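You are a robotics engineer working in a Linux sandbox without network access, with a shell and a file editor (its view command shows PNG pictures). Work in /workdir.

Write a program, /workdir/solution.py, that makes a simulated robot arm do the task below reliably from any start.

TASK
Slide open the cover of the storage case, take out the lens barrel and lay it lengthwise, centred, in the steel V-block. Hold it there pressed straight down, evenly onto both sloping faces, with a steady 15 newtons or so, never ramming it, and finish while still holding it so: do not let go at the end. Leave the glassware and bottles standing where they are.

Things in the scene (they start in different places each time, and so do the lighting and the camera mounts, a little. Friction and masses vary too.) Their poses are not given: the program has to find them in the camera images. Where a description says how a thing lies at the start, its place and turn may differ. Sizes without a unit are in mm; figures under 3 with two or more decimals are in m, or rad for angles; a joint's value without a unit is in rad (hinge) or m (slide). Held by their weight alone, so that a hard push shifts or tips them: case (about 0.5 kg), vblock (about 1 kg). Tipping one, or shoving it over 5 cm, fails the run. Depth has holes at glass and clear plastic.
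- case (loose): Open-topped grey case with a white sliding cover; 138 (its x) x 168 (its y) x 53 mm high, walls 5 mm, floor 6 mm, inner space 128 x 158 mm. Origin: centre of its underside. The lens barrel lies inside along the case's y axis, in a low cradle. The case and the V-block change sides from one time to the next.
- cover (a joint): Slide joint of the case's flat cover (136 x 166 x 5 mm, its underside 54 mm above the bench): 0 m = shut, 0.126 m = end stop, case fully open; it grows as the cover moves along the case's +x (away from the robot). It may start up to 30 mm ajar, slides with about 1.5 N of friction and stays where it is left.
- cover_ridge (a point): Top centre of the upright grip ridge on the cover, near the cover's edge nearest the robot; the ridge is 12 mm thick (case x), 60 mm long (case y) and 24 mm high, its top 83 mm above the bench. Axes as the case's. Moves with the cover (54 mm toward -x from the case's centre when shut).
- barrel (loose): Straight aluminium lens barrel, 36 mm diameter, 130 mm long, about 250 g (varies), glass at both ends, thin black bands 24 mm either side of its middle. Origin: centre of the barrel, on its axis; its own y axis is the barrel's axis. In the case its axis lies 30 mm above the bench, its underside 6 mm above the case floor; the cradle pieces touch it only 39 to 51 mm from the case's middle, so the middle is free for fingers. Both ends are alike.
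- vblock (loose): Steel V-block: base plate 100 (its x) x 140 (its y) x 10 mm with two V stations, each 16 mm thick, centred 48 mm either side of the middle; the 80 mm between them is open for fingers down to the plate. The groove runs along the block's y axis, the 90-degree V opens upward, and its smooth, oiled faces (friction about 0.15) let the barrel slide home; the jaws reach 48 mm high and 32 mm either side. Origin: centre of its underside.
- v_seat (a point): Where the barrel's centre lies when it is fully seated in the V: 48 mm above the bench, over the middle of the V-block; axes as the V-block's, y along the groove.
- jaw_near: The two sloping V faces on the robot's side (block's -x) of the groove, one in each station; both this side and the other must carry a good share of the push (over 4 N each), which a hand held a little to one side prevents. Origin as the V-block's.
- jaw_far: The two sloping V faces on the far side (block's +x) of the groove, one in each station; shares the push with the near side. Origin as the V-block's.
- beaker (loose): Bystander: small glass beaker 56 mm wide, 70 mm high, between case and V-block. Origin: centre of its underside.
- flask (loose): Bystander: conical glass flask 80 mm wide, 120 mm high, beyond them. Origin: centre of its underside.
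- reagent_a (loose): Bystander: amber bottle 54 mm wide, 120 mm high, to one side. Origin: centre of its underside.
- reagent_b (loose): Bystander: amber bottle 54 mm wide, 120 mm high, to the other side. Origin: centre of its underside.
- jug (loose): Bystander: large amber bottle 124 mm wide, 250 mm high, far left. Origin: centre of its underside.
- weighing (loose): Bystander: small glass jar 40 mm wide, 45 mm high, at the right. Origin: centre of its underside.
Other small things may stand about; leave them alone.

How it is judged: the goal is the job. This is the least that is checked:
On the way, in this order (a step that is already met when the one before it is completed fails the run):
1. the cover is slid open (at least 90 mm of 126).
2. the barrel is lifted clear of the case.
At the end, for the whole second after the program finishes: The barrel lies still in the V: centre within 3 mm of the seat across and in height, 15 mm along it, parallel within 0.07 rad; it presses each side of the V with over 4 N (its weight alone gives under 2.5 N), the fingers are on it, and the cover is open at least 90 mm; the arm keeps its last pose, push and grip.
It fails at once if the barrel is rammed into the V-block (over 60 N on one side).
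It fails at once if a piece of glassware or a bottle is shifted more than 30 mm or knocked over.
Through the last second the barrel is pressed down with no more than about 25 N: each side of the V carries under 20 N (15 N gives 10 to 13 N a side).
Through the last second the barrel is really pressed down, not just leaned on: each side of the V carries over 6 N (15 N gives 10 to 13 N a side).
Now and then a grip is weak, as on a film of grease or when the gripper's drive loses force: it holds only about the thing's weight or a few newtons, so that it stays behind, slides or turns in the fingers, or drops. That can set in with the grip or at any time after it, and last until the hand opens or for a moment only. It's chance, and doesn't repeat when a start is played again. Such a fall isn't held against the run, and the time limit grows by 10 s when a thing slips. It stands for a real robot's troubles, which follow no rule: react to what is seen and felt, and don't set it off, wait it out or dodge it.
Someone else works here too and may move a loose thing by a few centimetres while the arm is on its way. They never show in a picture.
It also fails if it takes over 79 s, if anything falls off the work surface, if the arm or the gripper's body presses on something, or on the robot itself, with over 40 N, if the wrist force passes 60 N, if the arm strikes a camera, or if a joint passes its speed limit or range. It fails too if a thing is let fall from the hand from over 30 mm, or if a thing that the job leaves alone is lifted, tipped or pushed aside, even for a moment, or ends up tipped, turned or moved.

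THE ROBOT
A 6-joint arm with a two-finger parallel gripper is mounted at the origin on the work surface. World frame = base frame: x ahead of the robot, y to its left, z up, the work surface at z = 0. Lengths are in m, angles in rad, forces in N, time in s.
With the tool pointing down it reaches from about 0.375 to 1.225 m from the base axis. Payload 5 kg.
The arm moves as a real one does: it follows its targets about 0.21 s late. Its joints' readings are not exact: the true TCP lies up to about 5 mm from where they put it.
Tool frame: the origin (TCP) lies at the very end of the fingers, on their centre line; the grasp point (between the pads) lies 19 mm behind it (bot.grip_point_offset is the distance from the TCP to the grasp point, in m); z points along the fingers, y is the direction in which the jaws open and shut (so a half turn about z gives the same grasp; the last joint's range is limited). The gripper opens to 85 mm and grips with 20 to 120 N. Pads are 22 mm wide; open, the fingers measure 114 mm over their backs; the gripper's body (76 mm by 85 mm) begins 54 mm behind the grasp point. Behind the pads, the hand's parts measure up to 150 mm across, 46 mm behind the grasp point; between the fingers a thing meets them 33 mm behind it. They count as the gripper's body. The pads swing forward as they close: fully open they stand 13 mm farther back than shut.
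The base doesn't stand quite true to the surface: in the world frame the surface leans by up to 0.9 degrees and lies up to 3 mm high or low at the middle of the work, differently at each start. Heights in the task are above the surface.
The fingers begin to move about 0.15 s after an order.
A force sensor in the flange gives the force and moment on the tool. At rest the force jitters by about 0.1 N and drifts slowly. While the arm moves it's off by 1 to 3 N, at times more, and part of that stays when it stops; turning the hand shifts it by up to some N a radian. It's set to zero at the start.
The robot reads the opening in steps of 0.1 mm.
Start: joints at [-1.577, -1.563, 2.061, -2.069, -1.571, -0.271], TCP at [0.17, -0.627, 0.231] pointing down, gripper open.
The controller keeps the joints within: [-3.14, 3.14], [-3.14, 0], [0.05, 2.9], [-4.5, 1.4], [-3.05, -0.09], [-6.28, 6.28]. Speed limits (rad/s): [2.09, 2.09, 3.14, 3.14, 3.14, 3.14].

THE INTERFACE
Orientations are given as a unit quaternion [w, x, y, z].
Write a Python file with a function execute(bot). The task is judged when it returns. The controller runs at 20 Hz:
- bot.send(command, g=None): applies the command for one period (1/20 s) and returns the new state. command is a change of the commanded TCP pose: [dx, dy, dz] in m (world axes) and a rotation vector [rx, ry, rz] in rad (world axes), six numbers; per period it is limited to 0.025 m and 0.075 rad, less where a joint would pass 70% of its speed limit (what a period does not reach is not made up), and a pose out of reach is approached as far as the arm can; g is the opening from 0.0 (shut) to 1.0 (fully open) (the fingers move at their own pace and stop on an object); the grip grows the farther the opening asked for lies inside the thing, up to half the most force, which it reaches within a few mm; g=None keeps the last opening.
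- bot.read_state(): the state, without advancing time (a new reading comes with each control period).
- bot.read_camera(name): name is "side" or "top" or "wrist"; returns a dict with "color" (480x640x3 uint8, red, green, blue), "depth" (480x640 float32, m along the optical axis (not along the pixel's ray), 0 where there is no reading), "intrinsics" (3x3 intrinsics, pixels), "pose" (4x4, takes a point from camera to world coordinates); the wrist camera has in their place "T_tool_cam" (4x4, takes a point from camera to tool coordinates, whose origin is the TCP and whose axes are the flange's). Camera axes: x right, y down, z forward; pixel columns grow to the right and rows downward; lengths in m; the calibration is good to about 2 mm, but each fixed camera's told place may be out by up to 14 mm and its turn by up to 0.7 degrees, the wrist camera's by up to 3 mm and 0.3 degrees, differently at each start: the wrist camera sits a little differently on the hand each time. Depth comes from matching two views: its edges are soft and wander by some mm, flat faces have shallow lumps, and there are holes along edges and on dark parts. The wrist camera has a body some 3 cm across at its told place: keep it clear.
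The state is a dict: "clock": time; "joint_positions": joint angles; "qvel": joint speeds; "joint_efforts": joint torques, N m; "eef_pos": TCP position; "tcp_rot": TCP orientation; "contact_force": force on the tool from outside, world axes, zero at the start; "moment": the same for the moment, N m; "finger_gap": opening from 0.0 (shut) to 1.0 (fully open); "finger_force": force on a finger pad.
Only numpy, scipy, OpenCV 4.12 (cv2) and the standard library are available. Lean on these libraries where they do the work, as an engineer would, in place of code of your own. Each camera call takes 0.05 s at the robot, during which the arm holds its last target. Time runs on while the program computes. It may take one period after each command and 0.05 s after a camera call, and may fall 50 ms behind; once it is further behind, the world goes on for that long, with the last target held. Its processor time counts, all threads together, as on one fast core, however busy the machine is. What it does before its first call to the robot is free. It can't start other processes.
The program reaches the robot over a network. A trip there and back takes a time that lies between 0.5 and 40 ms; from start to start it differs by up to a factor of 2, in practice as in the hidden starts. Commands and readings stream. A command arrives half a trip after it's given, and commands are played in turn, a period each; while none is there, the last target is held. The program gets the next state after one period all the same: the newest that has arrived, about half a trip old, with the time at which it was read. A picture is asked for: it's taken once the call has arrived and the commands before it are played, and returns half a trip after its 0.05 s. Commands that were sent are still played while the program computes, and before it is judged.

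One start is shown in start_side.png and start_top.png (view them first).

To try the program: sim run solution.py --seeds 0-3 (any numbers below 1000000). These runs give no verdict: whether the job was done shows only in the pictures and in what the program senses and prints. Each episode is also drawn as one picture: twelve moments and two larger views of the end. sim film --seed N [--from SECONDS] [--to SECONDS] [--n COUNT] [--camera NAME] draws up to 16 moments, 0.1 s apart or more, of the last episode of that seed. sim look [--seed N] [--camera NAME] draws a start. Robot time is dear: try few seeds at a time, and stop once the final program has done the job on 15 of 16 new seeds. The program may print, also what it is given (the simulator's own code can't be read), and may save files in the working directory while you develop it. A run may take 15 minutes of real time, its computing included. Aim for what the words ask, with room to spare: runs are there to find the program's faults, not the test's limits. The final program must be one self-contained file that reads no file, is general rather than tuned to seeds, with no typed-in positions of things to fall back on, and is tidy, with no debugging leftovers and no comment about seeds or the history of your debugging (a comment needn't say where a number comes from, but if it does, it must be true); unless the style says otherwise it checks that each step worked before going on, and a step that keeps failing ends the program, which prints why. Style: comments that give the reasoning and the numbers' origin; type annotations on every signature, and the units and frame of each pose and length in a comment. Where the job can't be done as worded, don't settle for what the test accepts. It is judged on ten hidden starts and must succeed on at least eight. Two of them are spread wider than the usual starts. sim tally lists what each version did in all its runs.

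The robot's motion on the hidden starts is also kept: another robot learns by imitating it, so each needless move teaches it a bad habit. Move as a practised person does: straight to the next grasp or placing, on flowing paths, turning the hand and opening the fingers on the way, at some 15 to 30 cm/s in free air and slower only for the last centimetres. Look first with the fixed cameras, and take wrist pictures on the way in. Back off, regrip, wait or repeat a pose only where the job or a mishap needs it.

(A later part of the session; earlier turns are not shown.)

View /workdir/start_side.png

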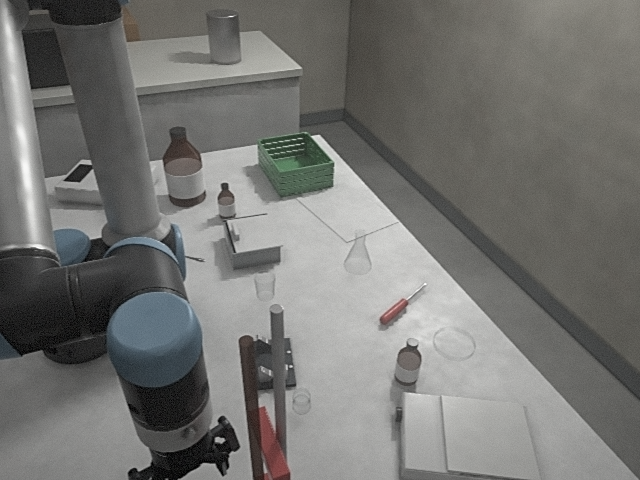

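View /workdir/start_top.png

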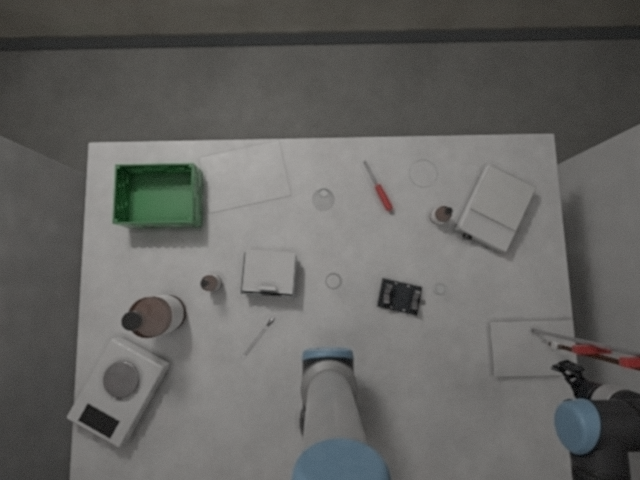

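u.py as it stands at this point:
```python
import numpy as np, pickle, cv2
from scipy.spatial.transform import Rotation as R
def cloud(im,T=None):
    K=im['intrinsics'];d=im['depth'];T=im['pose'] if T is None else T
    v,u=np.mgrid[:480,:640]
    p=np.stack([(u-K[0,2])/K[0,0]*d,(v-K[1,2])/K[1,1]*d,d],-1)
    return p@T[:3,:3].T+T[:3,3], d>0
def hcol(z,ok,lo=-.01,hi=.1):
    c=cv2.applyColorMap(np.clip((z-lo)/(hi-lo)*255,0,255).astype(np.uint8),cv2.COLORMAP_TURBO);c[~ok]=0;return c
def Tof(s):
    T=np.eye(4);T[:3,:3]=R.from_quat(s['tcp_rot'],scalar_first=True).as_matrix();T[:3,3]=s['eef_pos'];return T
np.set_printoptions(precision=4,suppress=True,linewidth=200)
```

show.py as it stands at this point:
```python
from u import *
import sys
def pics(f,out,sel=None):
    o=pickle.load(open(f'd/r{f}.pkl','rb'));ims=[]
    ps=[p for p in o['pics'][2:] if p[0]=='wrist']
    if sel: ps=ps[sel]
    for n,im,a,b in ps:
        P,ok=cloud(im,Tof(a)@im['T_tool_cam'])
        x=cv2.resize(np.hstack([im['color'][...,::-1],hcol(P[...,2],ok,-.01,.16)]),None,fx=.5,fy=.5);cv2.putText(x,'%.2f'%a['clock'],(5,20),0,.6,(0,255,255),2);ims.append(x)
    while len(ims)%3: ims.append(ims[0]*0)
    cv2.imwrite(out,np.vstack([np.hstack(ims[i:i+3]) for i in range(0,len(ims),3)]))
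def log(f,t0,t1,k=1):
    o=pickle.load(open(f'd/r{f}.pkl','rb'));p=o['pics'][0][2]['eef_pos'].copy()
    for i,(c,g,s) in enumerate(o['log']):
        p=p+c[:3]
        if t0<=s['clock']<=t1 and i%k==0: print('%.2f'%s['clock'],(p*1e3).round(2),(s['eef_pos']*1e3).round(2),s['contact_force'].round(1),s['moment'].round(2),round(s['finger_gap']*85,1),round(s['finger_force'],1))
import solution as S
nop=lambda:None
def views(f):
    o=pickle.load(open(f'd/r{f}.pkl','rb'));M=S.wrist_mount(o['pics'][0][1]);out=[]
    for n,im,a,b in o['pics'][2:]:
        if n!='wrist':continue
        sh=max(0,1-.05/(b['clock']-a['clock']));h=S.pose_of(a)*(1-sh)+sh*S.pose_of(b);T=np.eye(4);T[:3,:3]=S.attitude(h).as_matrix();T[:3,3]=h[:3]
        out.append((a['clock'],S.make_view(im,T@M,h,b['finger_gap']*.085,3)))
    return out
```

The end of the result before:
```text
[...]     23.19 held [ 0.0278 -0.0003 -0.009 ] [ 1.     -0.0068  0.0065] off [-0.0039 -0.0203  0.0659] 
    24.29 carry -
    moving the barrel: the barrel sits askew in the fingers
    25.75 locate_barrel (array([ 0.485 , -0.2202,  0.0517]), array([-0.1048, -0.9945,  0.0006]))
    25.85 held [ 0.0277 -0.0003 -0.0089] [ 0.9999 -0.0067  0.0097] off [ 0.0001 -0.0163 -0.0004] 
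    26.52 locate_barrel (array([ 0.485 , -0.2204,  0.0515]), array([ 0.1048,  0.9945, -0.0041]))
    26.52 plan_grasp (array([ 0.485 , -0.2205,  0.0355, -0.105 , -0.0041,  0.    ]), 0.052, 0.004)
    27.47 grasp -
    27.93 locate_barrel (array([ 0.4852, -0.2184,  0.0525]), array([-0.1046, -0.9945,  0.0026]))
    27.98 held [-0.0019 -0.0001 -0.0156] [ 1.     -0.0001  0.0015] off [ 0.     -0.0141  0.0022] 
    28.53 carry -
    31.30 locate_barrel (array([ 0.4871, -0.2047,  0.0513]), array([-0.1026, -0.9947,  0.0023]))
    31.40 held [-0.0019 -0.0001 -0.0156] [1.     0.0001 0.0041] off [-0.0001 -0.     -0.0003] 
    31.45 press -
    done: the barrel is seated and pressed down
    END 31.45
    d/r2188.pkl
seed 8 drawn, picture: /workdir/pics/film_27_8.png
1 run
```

```bash
cd /workdir; python3 - <<'E'
from u import *
img=np.full((600,1800,3),255,np.uint8)
for k,f in enumerate((35,525)):
    o=pickle.load(open(f'd/r{f}.pkl','rb'));t=np.array([l[2]['clock'] for l in o['log']]);p=np.array([l[2]['eef_pos'] for l in o['log']])
    v=np.linalg.norm(np.diff(p,axis=0),axis=1)/np.diff(t);y0=290+300*k
    for s in range(22):cv2.line(img,(s*85,y0-280),(s*85,y0),(220,220,220));cv2.putText(img,str(s),(s*85,y0+9),0,.4,(0,0,0))
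    for s in range(4):cv2.line(img,(0,y0-80*s),(1800,y0-80*s),(220,220,220))
    cv2.polylines(img,[np.c_[t[1:]*85,y0-v*800].astype(np.int32)],False,(0,0,255))
    cv2.polylines(img,[np.c_[t*85,y0-p[:,2]*800].astype(np.int32)],False,(255,0,0))
    cv2.polylines(img,[np.c_[t*85,y0-np.array([l[2]['finger_gap'] for l in o['log']])*68].astype(np.int32)],False,(0,150,0))
cv2.imwrite('a.png',img)
E
cat solution.py; awk 'length>100{print FILENAME":"FNR}' solution.py
```

View /workdir/a.png

```text
"""Open the storage case, take out the lens barrel and hold it pressed into the V-block.

The top camera says roughly where things are, the wrist camera corrects that on the way in,
and the force sensor seats the barrel.

Units are m, rad, N and s throughout. Frames:
  world  the robot's base frame.
  level  world x and y, with z the height above the bench (which leans a little in the world).
  tool   origin at the TCP, z along the fingers, y along the jaws' travel.
A hand pose is [x, y, z, yaw, pitch, roll] in the world frame. With all angles zero the hand
points down and its jaws travel along world x. Yaw turns it about the vertical, pitch about
the jaws' travel, and roll about the axis of a held barrel.
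"""
from __future__ import annotations

import time
from dataclasses import dataclass
from typing import Any, Callable

import cv2
import numpy as np
from scipy import fft
from scipy.interpolate import BPoly
from scipy.optimize import least_squares
from scipy.spatial import cKDTree
from scipy.spatial.transform import Rotation

Array = np.ndarray
Pace = Callable[[], None]  # called during long computations, to keep the arm's commands coming
Layer = tuple[Array, float, float]  # cells of a template; least and most height there (m, level)

cv2.setNumThreads(1)  # all threads' time counts, so more of them gain nothing

# Sizes from the task description (m).
RADIUS = 0.018
HALF_LENGTH = 0.065
SEAT_HEIGHT = 0.048  # barrel axis above the bench when seated
COVER_TRAVEL = 0.126
RIDGE_X = -0.054  # the ridge's centre line from the cover's centre
FULL_GAP = 0.085
BARREL_WEIGHT = 2.45  # N, for 250 g
PUSH = 15.0  # N

# Openings and heights (m; heights above the bench).
WORK_GAP = 0.052  # 8 mm beside the barrel, and the knuckles still pass the open cover's ridge
RIDGE_GAP = 0.032  # 10 mm either side of the ridge
PINCH_GAP = 0.009  # 3 mm inside the ridge
GRIP_GAP = 0.024  # well inside the barrel, which gives the full grip
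GRIP_DEPTH = 0.016  # barrel axis behind the TCP: near mid-pad, tips 8 mm off the case floor
RIDGE_HEIGHT = 0.064  # TCP on the ridge, which stands from 59 to 83 mm
GATE_HEIGHT = 0.098  # TCP clears the ridge here; the last picture is taken on the way down to it
CARRY_HEIGHT = 0.140  # TCP, and the barrel's underside, clear the 120 mm bottles and flask
SEARCH_HEIGHT = 0.200  # TCP when looking for a lost barrel
AMPLE_ROOM = 0.004  # around the hand at a grasp; the wrist camera places things to about 2 mm
OFF_MIDDLE = 0.012  # the most that a grip may lie from the barrel's middle when pressing
HOVER = 0.003  # above the seat, where the force sensor's zero is taken

# Motion.
PERIOD = 0.05
FAST, STEADY, CAREFUL = 0.28, 0.16, 0.09  # m/s: free air, near things, close quarters
SLIDING = 0.10  # m/s; slow enough for the down-force to follow the bench's lean
FEELING = 0.02  # m/s; the arm runs on for about 2 mm after a bump is felt
CREEP = 0.004  # m/s onto the V; the arm's lag then overshoots by under a millimetre
ACCELERATION = 0.55  # m/s^2, mean over a ramp
TURN_ARM = 0.25  # m of path that a radian of turning counts for
BUMP = 14.0  # N; sensor error in motion plus the cover's drag stay well below this
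BEAR_DOWN = 15.0  # N on the cover, about twice the full case's weight
# Force control. Seated, the arm measured up to about 45 N/mm in its stiffest direction and rang
# at 0.00018 m/s/N. Sliding the cover it is softer, being free to move along the slide.
SEAT_YIELD, SLIDE_YIELD = 0.00011, 0.00015  # m/s of target motion per N of force error
SEAT_SPRING = 0.000012  # m of target offset per N of error; offsets about half the arm's lag
UP = np.array([0.0, 0.0, 1.0, 0.0, 0.0, 0.0])  # a unit rise of a hand pose
DOWN = Rotation.from_matrix([[0, -1, 0], [-1, 0, 0], [0, 0, -1]])  # tool to world, angles zero


class Failure(Exception):
    """A step cannot be done; the program ends."""


class Mishap(Exception):
    """A step went wrong in a way that another try may mend."""


# ---------------------------------------------------------------------------------- geometry

def attitude(pose: Array) -> Rotation:
    """Tool-to-world rotation of a hand pose."""
    return Rotation.from_euler("ZXY", pose[3:]) * DOWN


def pose_of(state: dict[str, Any]) -> Array:
    """The measured hand pose (world)."""
    turn = Rotation.from_quat(state["tcp_rot"], scalar_first=True) * DOWN.inv()
    return np.r_[state["eef_pos"], turn.as_euler("ZXY")]


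def heading(yaw: float) -> Array:
    """The x axis (world, unit) of a thing turned by yaw."""
    return np.array([np.cos(yaw), np.sin(yaw), 0.0])


def yaw_pitch(axis: Array) -> Array:
    """Yaw and pitch (rad) that take world y onto the line with this unit direction."""
    x, y, z = axis if axis[1] >= 0 else -axis
    return np.array([np.arctan2(-x, y), np.arcsin(z)])


def local(points: Array, place: Array) -> tuple[Array, Array, Array]:
    """Coordinates of points (level) in the frame of a thing at place = [x, y, yaw] (level)."""
    dx, dy = points[:, 0] - place[0], points[:, 1] - place[1]
    c, s = np.cos(place[2]), np.sin(place[2])
    return c * dx + s * dy, c * dy - s * dx, points[:, 2]


def slab(*outside: Array) -> Array:
    """Signed distance (m) to a convex solid, from the distances outside each of its faces."""
    return np.maximum.reduce(outside)


def hand_clearance(points: Array, gap: float) -> Array:
    """Distance (m) of points (tool) from the fingers, links and body at an opening of gap (m)."""
    back, across = -points[:, 2], np.abs(points[:, 1]) - gap / 2
    # The hand's outline, from the description and the wrist camera's view of it.
    outer = np.interp(back, [0.0, 0.012, 0.044, 0.053, 0.080, 0.110],
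                      [0.008, 0.0145, 0.0145, 0.032, 0.036, 0.045])
    width = np.interp(back, [0.042, 0.050, 0.068, 0.073], [0.011, 0.020, 0.020, 0.040])
    between = np.minimum(-across, 0.052 - back)
    return slab(across - outer, np.abs(points[:, 0]) - width, between, -back)


# ------------------------------------------------------------------------------------ vision

@dataclass
class View:
    """What one depth picture shows."""
    points: Array  # n x 3 (m, world), without the hand
    normals: Array  # n x 3 (unit, world), facing the camera
    rims: Array  # m x 3 (m, world), on edges that hide what lies behind them
    bench: Array  # the bench's world z is bench @ [x, y, 1]
    depth: Array  # the depth image (m)
    intrinsics: Array  # 3 x 3 (pixels)
    camera: Array  # 4 x 4, camera to world
    hand: Array  # hand pose (world) when the picture was taken

    def floor(self, at: Array) -> Array:
        """World z (m) of the bench under a point or points (world)."""
        return at[..., :2] @ self.bench[:2] + self.bench[2]

    def level(self, points: Array) -> Array:
        """Points (world) in the level frame."""
        return np.c_[points[:, :2], points[:, 2] - self.floor(points)]

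    def hides(self, points: Array) -> bool:
        """Whether any of the points (world) is outside the picture or behind something."""
        u, v, z = self.intrinsics @ ((points - self.camera[:3, 3]) @ self.camera[:3, :3]).T
        u, v = np.round(u / z).astype(int), np.round(v / z).astype(int)
        if min(u.min(), v.min()) < 0 or (np.c_[v, u] >= self.depth.shape).any():
            return True
        return bool(((self.depth[v, u] > 0) & (self.depth[v, u] < z - 0.006)).any())

    def in_tool(self, points: Array) -> Array:
        """Points (world) in the tool frame of the picture's moment."""
        return attitude(self.hand).inv().apply(points - self.hand[:3])


@dataclass
class Barrel:
    """The barrel's pose, in the world frame unless its user says otherwise."""
    centre: Array  # m
    axis: Array  # unit

    def split(self, points: Array) -> tuple[Array, Array]:
        """Points' distance along the axis from the centre, and distance from the axis (m)."""
        along = (points - self.centre) @ self.axis
        return along, np.linalg.norm(points - self.centre - np.outer(along, self.axis), axis=1)


def unproject(depth: Array, intrinsics: Array, step: int) -> Array:
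    """A point (m, camera frame) for every step-th row and column of a depth image."""
    z = depth[::step, ::step]
    u = (np.arange(z.shape[1]) * step - intrinsics[0, 2]) / intrinsics[0, 0]
    v = (np.arange(z.shape[0]) * step - intrinsics[1, 2]) / intrinsics[1, 1]
    return np.dstack([z * u, z * v[:, None], z])


def fit_bench(points: Array, band: float) -> Array:
    """The bench plane (as View.bench) under points (world) whose noise lies within band (m)."""
    low = points[np.abs(points[:, 2]) < 0.04]
    if len(low) < 200:
        raise Failure("the camera does not see the bench")
    low = low[::1 + len(low) // 1200]
    basis = np.c_[low[:, :2], np.ones(len(low))]
    triples = np.random.default_rng(0).integers(len(low), size=(120, 3))
    planes = (np.linalg.pinv(basis[triples]) @ low[triples, 2:])[..., 0]
    over = low[:, 2] - planes @ basis.T
    # The case's floor or the block's plate may fill the picture, but nothing lies under the bench.
    plane = planes[np.argmax((np.abs(over) < band).sum(axis=1) - 5 * (over < -2 * band).sum(axis=1))]
    for _ in range(3):
        near = np.abs(low[:, 2] - basis @ plane) < 1.5 * band
        plane = np.linalg.lstsq(basis[near], low[near, 2], rcond=None)[0]
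    return plane


def find_rims(depth: Array, intrinsics: Array) -> Array:
    """Points (m, camera frame) on the near side of steps in depth, half way down the soft edge."""
    window = np.ones((5, 5), np.uint8)
    near, far = cv2.erode(depth, window), cv2.dilate(depth, window)
    front = (depth < (near + far) / 2).astype(np.uint8)
    border = cv2.erode(front, cv2.getStructuringElement(cv2.MORPH_CROSS, (3, 3))) < front
    v, u = np.nonzero(border & (near > 0) & (far - near > 0.02))
    return np.c_[u, v, np.ones(len(u))] @ np.linalg.inv(intrinsics).T * near[v, u, None]


def make_view(picture: dict[str, Any], camera: Array, hand: Array, gap: float, step: int) -> View:
    """Turn a picture into points. camera: 4 x 4 to world; hand: pose (world); gap: opening (m)."""
    depth = cv2.medianBlur(picture["depth"], 3)  # fills single-pixel holes
    grid = unproject(depth, picture["intrinsics"], step)
    normals = np.cross(np.gradient(grid, axis=0), np.gradient(grid, axis=1))
    valid = cv2.erode((grid[..., 2] > 0).astype(np.uint8), np.ones((3, 3), np.uint8)) > 0
    # Soft edges leave points strung out along the ray. A pixel's neighbours then differ in
    # depth by over 12 pixel widths, which no surface does short of 80 degrees of slant.
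    jump = cv2.morphologyEx(depth, cv2.MORPH_GRADIENT, np.ones((3, 3), np.uint8))[::step, ::step]
    valid &= jump < 12 * grid[..., 2] / picture["intrinsics"][0, 0]
    points = grid[valid] @ camera[:3, :3].T + camera[:3, 3]
    normals = normals[valid] @ camera[:3, :3].T
    normals /= np.linalg.norm(normals, axis=1, keepdims=True) + 1e-15
    keep = hand_clearance(attitude(hand).inv().apply(points - hand[:3]), gap) > 0.003
    rims = find_rims(depth, picture["intrinsics"])[::step] @ camera[:3, :3].T + camera[:3, 3]
    rims = rims[attitude(hand).inv().apply(rims - hand[:3])[:, 2] > 0.005]  # not the hand's own
    bench = fit_bench(points[keep], 0.003 * camera[2, 3])  # depth noise grows with distance
    return View(points[keep], normals[keep], rims, bench, depth, picture["intrinsics"], camera, hand)


def wrist_mount(picture: dict[str, Any]) -> Array:
    """The wrist camera's 4 x 4 pose (tool), corrected by where it sees a fully open pad."""
    mount = np.array(picture["T_tool_cam"], dtype=float)
    points = unproject(picture["depth"], picture["intrinsics"], 1)[picture["depth"] > 0]
    points = points[points[:, 2] < 0.2] @ mount[:3, :3].T + mount[:3, 3]
    x, y, z = points.T
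    # The pad across from the camera shows its whole face, at y = half the opening.
    pad = (np.abs(y - FULL_GAP / 2) < 0.007) & (np.abs(x) < 0.02) & (z > -0.045) & (z < -0.02)
    if pad.sum() > 500:
        error = [np.percentile(x[pad], [2, 98]).mean(),
                 np.median(y[pad & (np.abs(x) < 0.006)]) - FULL_GAP / 2]
        mount[:2, 3] -= np.clip(error, -0.004, 0.004)
    return mount


def cover_layers(x: Array, y: Array) -> list[Layer]:
    """Height template of the cover at x, y (m, its own frame): top, ridge, and lower all round."""
    y, from_ridge = np.abs(y), np.abs(x + 0.054)
    top = (np.abs(x) < 0.069) & (y < 0.084) & ((from_ridge > 0.012) | (y > 0.036))
    ridge = (from_ridge < 0.006) & (y < 0.030)
    # The case's side walls and rails, 79 to 89 mm out, may or may not be there.
    around = (np.abs(x) < 0.085) & (y < 0.105) & ((np.abs(x) > 0.072) & (y < 0.076) | (y > 0.092))
    return [(top, 0.050, 0.067), (ridge, 0.068, 0.095), (around, -0.02, 0.050)]


def block_layers(x: Array, y: Array) -> list[Layer]:
    """Height template of the V-block at x, y (m, its own frame): plate, jaws, bench around."""
    x, y = np.abs(x), np.abs(y)
    plate = (x < 0.047) & (y < 0.067) & ((y < 0.034) | (x > 0.038))
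    jaws = (np.abs(x - 0.020) < 0.012) & (np.abs(y - 0.048) < 0.008)
    around = (x < 0.068) & (y < 0.088) & ((x > 0.054) | (y > 0.074))
    return [(plate, 0.005, 0.018), (jaws, 0.022, 0.056), (around, -0.02, 0.005)]


def match(points: Array, layers: Callable[[Array, Array], list[Layer]], middle: Array,
          reach: Array, yaws: Array, pace: Pace) -> tuple[Array, float]:
    """Best place [x, y, yaw] (level) of a template within reach (m, x and y) of middle (level).

    The score runs from -1 (all heights wrong) to 1 (all right); unseen cells count nothing.
    """
    cell, half = 0.005, 26  # the templates reach 0.13 m from their centres
    size = np.ceil(reach / cell).astype(int) + half
    index = np.round((points[:, :2] - middle) / cell).astype(int) + size
    inside = ((index >= 0) & (index <= 2 * size)).all(axis=1)
    heights = np.full(2 * size + 1, -1.0)
    np.maximum.at(heights, tuple(index[inside].T), points[inside, 2])
    x, y = np.mgrid[-half:half + 1, -half:half + 1] * cell
    votes = [np.where((heights > low) & (heights < high), 1, -1 * (heights > -1))
             for _, low, high in layers(x, y)]
    shape = [fft.next_fast_len(n, real=True) for n in heights.shape]
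    spectra = fft.rfft2(np.array(votes, dtype="f4"), shape)
    rows, columns = np.array(heights.shape) - 2 * half
    best, best_score = np.zeros(3), -1.0
    for yaw in yaws:
        c, s = np.cos(yaw), np.sin(yaw)
        masks = [mask / mask.sum() for mask, _, _ in layers(c * x + s * y, c * y - s * x)]
        product = spectra * fft.rfft2(np.array(masks, dtype="f4"), shape).conj()
        scores = fft.irfft2(product.mean(axis=0), shape)[:rows, :columns]  # cross-correlation
        peak = np.unravel_index(scores.argmax(), scores.shape)
        if scores[peak] > best_score:
            best = np.r_[middle + (np.array(peak) + half - size) * cell, yaw]
            best_score = float(scores[peak])
        pace()
    return best, best_score
< truncated lines 298-756 >
...ight(self.ridge_pose(0.0), CARRY_HEIGHT + 0.02)
        # The hand is parked beside tall things, so it first draws in toward the base without
        # turning. It then stays high, and swings round outside the arm's least reach.
        inward = start - np.r_[0.2 * start[:2] / np.linalg.norm(start[:2]), np.zeros(4)]
        bearings = np.arctan2([start[1], end[1]], [start[0], end[0]])
        short = 0.36 * (bearings[1] - bearings[0])
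        wide = np.linalg.norm(end[:2]) / np.cos(short) * heading(bearings[1] - short)
        arm.go(end, FAST, via=(inward, np.r_[wide[:2], start[2] + 0.03, end[3:]]))
        arm.order = RIDGE_GAP
        arm.run(left=0.45)
        arm.go(self.gate(self.ridge_pose(0.0)), STEADY)

    def slide(self, entry: Array) -> None:
        """Go down to entry (pose, world), pinch the ridge, and slide the cover to its stop."""
        arm = self.arm
        arm.watch_force()
        arm.go(entry, CAREFUL)
        arm.arrive(0.003)
        arm.order = PINCH_GAP
        zero = self.resting_force()[2]  # while the fingers are still on their way
        arm.calm = None
        arm.wait_for_fingers()
        if abs(arm.gap - 0.012) > 0.004:
            raise Mishap(f"the fingers closed to {arm.gap * 1000:.0f} mm, not on the ridge")
        # A millimetre short of the stop, so as not to shove the case.
        arm.go(self.ridge_pose(COVER_TRAVEL - 0.001), SLIDING)
        load, end = 0.0, arm.goal.copy()
        for _ in range(160):
            felt = arm.force[2] - zero
            load += 0.5 * (felt - load)
            arm.goal[2] += PERIOD * SLIDE_YIELD * (felt - BEAR_DOWN)
            # The slide goes on only as far as the hand really bears down.
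            arm.tick(PERIOD * np.clip((load - 4.0) / 4.0, 0.0, 1.0))
            if not arm.strokes and np.linalg.norm((arm.pose - end)[:2]) < 0.0015:
                self.cover[:2] += (COVER_TRAVEL - self.cover[3]) * heading(self.cover[2])[:2]
                self.cover[3] = COVER_TRAVEL
                return
            if np.linalg.norm(arm.force) > 40.0:
                break
        arm.halt(arm.pose)
        raise Mishap("the cover does not slide freely")

    def leave_ridge(self, toward: Array) -> None:
        """Let go of the ridge, and start an arc up and over to above toward (m, world)."""
        arm = self.arm
        arm.order = WORK_GAP
        for _ in range(10):
            if arm.gap < 0.014:
                arm.tick()
        above = self.at_height(arm.goal, GATE_HEIGHT + 0.01)
        arm.go(np.r_[toward[:2], above[2:]], STEADY, via=(above, above))

    def open_cover(self) -> None:
        """Open the cover fully, which the knuckles need; ends on the way to above the barrel."""
        arm = self.arm
        self.swing_to_case()
        for _ in range(3):
            try:
                self.slide(self.home_in(self.aim_at_ridge, "case"))
                self.leave_ridge(self.cradled().centre)
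                arm.run(left=0.2)
                self.view = arm.look()
                if self.aim_at_ridge() is None:
                    raise Mishap("the cover is not where it was slid to")
                if self.cover[3] < COVER_TRAVEL - 0.008:
                    raise Mishap(f"the cover is open only {self.cover[3] * 1000:.0f} mm")
                self.barrel = self.cradled()
                return
            except Mishap as mishap:
                print(f"opening the cover: {mishap}")
                arm.calm = None
                self.leave_ridge(self.ridge_pose(self.cover[3]))
                arm.run(left=0.4)
                arm.order = RIDGE_GAP
        raise Failure("the cover does not open")

    # Picking up the barrel.

    def aim_at_barrel(self) -> Array | None:
        """Hand pose (world) for grasping the barrel in the latest view; orders the opening too."""
        view, arm = self.view, self.arm
        heights = view.level(view.points)[:, 2]
        low = (heights > 0.012) & (heights < 0.13)
        near = np.linalg.norm(view.points - self.barrel.centre, axis=1) < 0.085
        barrel = locate_barrel(view, low & near, arm.pace) or locate_barrel(view, low, arm.pace)
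        if barrel is None:
            return None
        moved = np.linalg.norm(barrel.centre - self.barrel.centre)
        self.barrel = barrel
        # The earlier view fills in what the fingers hide in this one.
        earlier = self.surroundings if moved < 0.01 else np.empty((0, 3))
        self.surroundings = np.vstack([view.points, view.rims])
        pose, arm.order, self.room = plan_grasp(
            barrel, np.vstack([self.surroundings, earlier, self.glass]),
            float(view.floor(barrel.centre)), arm.pace)
        return pose

    def grasp(self, target: Array) -> None:
        """Go straight in to target (pose, world) and close on the barrel."""
        arm = self.arm
        if self.room < -0.001:
            raise Failure("the barrel lies where the fingers have no room beside it")
        arm.watch_force()
        # With little room, go in slowly enough to stop at a touch.
        arm.go(target, STEADY if self.room > AMPLE_ROOM / 2 else FEELING)
        arm.arrive(0.004)  # the rest is made good before the fingers start
        arm.calm = None
        arm.order = GRIP_GAP
        arm.wait_for_fingers()
        if abs(arm.gap - 2 * RADIUS) > 0.0045:
            raise Mishap(f"the fingers closed to {arm.gap * 1000:.0f} mm, not on the barrel")
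        arm.holding = True
        self.surroundings = np.empty((0, 3))
        turn = attitude(target).inv()
        self.held = Barrel(turn.apply(self.barrel.centre - target[:3]),
                           turn.apply(self.barrel.axis))

    def strays(self) -> list[Array]:
        """Places (m, world x and y) where the top camera now shows something of barrel size."""
        view = self.top_view()
        grid = unproject(view.depth, view.intrinsics, 1).reshape(-1, 3)
        points = view.level(grid @ view.camera[:3, :3].T + view.camera[:3, 3])
        x, y, z = local(points, self.cover)
        risen = (view.depth > 0) & (self.first.depth - view.depth > 0.012)
        # The cover is new in its place too; the margin is for the top camera's error.
        risen = risen.ravel() & (z > 0.015) & (z < 0.11) & ((np.abs(x) > 0.09) | (np.abs(y) > 0.11))
        blobs = cv2.morphologyEx(risen.reshape(view.depth.shape).astype(np.uint8),
                                 cv2.MORPH_OPEN, np.ones((4, 4), np.uint8))
        _, labels, stats, _ = cv2.connectedComponentsWithStats(blobs)
        pixel = view.camera[2, 3] / view.intrinsics[0, 0]  # m, on the bench
        sizes = stats[:, cv2.CC_STAT_AREA] * pixel ** 2 / (4 * RADIUS * HALF_LENGTH)
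        return [points[labels.ravel() == blob, :2].mean(axis=0)
                for blob in np.argsort(np.abs(sizes - 1)) if 0.3 < sizes[blob] < 2.0]

    def find_barrel(self) -> Array:
        """Find a lost barrel, bring the hand to the gate over it, and give the grasp (world)."""
        arm, visited = self.arm, []
        arm.order = WORK_GAP
        arm.wait_for_fingers()
        arm.go(self.gate(arm.goal, 0.0), STEADY)
        for _ in range(6):
            arm.run(left=0.1)
            self.view = arm.look()
            target = self.aim_at_barrel()
            high = self.at_height(arm.goal * [1, 1, 1, 1, 0, 0], SEARCH_HEIGHT)
            if target is not None:
                gate = self.gate(target)
                far = np.linalg.norm((gate - arm.goal)[:2]) > 0.05  # then keep over the bottles
                arm.go(gate, FAST, via=(high, self.at_height(gate, SEARCH_HEIGHT)) if far else ())
                return self.home_in(self.aim_at_barrel, "barrel", target)
            # The arm may hide the barrel from above, so its likely resting places come next.
            places = [*self.strays(), arm.goal[:2], self.cradled().centre[:2], self.block[:2]]
            places = [place for place in places if np.linalg.norm(place) > 0.3
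                      and all(np.linalg.norm(place - old) > 0.05 for old in visited)]
            if not places:
                break
            visited.append(places[0])
            arm.go(np.r_[places[0], high[2:]], FAST, via=(high,))
        raise Failure("the barrel is nowhere to be seen")

    # Placing it.

    def seat(self) -> Barrel:
        """The barrel's pose (world) when it is seated in the V."""
        axis = heading(self.block[2] + np.pi / 2)
        axis[2] = axis[:2] @ self.view.bench[:2]  # the groove leans with the bench
        return Barrel(np.r_[self.block[:2], self.view.floor(self.block) + SEAT_HEIGHT], axis)

    def seat_pose(self) -> Array:
        """The hand pose (world) that seats the barrel as it now sits in the fingers."""
        seat = self.seat()
        pose = np.r_[seat.centre, yaw_pitch(seat.axis) - yaw_pitch(DOWN.apply(self.held.axis)), 0]
        # A barrel held off its middle is set down off centre, to keep the fingers between the
        # stations, and is then gripped afresh.
        along = np.clip(self.held.centre[0], -OFF_MIDDLE, OFF_MIDDLE)
        pose[:3] -= attitude(pose).apply(
            self.held.centre + (along - self.held.centre[0]) * self.held.axis / self.held.axis[0])
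        return pose

    def aim_at_seat(self) -> Array | None:
        """Hand pose (world) that seats the barrel. One view shows both it and the V-block."""
        view, pace = self.view, self.arm.pace
        tool = view.in_tool(view.points)
        between = (np.abs(tool[:, 1]) < RADIUS + 0.003) & (np.linalg.norm(tool, axis=1) < 0.11)
        barrel = locate_barrel(view, between, pace)
        if barrel is not None:
            self.held = Barrel(view.in_tool(barrel.centre),
                               attitude(view.hand).inv().apply(barrel.axis))
        block = locate_block(view, self.block, pace)
        if block is None:
            return None
        self.block = block
        return self.seat_pose()

    def off_seat(self) -> Array:
        """The held barrel's centre from the seat: across the groove, along it, and up (m)."""
        seat, pose = self.seat(), self.arm.pose
        offset = pose[:3] + attitude(pose).apply(self.held.centre) - seat.centre
        return np.array([offset @ heading(self.block[2]), offset @ seat.axis, offset[2]])

    def in_groove(self) -> bool:
        """Whether the held barrel lies in the V, on both stations, and so can be let go of."""
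        return bool((np.abs(self.off_seat()) < [0.006, 0.02, 0.007]).all())

    def carry(self) -> None:
        """Lift the barrel and bring it to just above its seat."""
        arm = self.arm
        if self.in_groove():
            arm.go(arm.goal + HOVER * UP, CAREFUL)
            arm.run()
            self.view = arm.look()
            self.aim_at_seat()
            target = self.seat_pose()
        else:
            if np.linalg.norm(self.off_seat()[:2]) > 0.05:
                arm.go(self.at_height(self.gate(arm.goal), CARRY_HEIGHT), FAST)
                arm.run(left=0.35)
                arm.go(self.at_height(self.seat_pose(), CARRY_HEIGHT), FAST)
            else:
                arm.go(self.gate(arm.goal), STEADY)
            arm.run(left=0.35)
            arm.go(self.gate(self.seat_pose()), STEADY)
            target = self.home_in(self.aim_at_seat, "V-block")
        arm.watch_force()
        arm.go(target + HOVER * UP, CAREFUL)
        arm.arrive(0.0012)

    def held_squarely(self) -> bool:
        """Whether the barrel sits deep, central and level enough in the fingers to be pressed."""
        along, _, back = self.held.centre
        return bool(abs(along) < OFF_MIDDLE and -0.026 < back < -0.008 and abs(self.held.axis[2]) < 0.1)

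    def press(self) -> None:
        """Lower the barrel by feel until both faces of the V carry the push alike."""
        arm = self.arm
        zero = self.resting_force()
        arm.calm = None
        # The zero includes the barrel's weight, which the V takes over before any push.
        # Equal loads on the two faces leave no side force, so yielding to it centres the hand.
        wanted = np.array([0.0, 0.0, PUSH + BARREL_WEIGHT])
        errors: list[Array] = []  # N, world; one for each period since the touch
        checked = False
        for _ in range(180):
            error = arm.force - zero - wanted
            if self.off_seat()[2] < -0.0025:
                raise Mishap("the barrel gives way in the fingers")
            if not errors and arm.force[2] - zero[2] < 3.0:
                arm.goal[2] -= PERIOD * CREEP
                arm.tick()
                continue
            if not self.held_squarely():
                raise Mishap("the barrel sits askew in the fingers")
            change = error - errors[-1] if errors else 0.0
            arm.goal[:3] += PERIOD * SEAT_YIELD * error + SEAT_SPRING * change
            arm.tick()
            errors.append(error)
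            recent = np.array(errors[-8:])
            if (np.abs(recent.mean(axis=0)) < 1.1).all() and (np.abs(recent) < 1.8).all():
                if checked:
                    return
                self.view = arm.look()
                self.aim_at_seat()
                if (np.abs(self.off_seat()) > [0.0025, 0.008, 0.0025]).any():
                    raise Mishap("the barrel is pressed down away from its seat")
                checked = True
        raise Mishap("the push does not settle")

    def recover(self) -> None:
        """After a mishap, end with the barrel in the hand, freshly gripped if it can be."""
        arm = self.arm
        arm.calm = None
        if arm.holding:
            self.view = arm.look()
            self.aim_at_seat()
            if not self.in_groove():
                return  # it is lifted and aimed again
            arm.holding = False
            arm.order = WORK_GAP
            arm.wait_for_fingers()
            self.barrel = self.seat()
            self.view = arm.look()
            target = self.aim_at_barrel()
            if target is not None and np.linalg.norm((target - arm.goal)[:3]) < 0.035:
                self.grasp(target)
                return
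        self.grasp(self.find_barrel())

    def do(self) -> None:
        """The whole task."""
        self.open_cover()
        for attempt in range(8):
            try:
                if attempt == 0:
                    self.grasp(self.home_in(self.aim_at_barrel, "barrel", self.aim_at_barrel()))
                else:
                    self.recover()
                self.carry()
                self.press()
                print("done: the barrel is seated and pressed down")
                return
            except Mishap as mishap:
                print(f"moving the barrel: {mishap}")
        raise Failure("the barrel could not be seated")


def execute(bot: Any) -> None:
    """Do the task; if a step keeps failing, stop and say why."""
    try:
        Job(bot).do()
    except Failure as failure:
        print(f"stopped: {failure}")
solution.py:197
solution.py:231
solution.py:986
```

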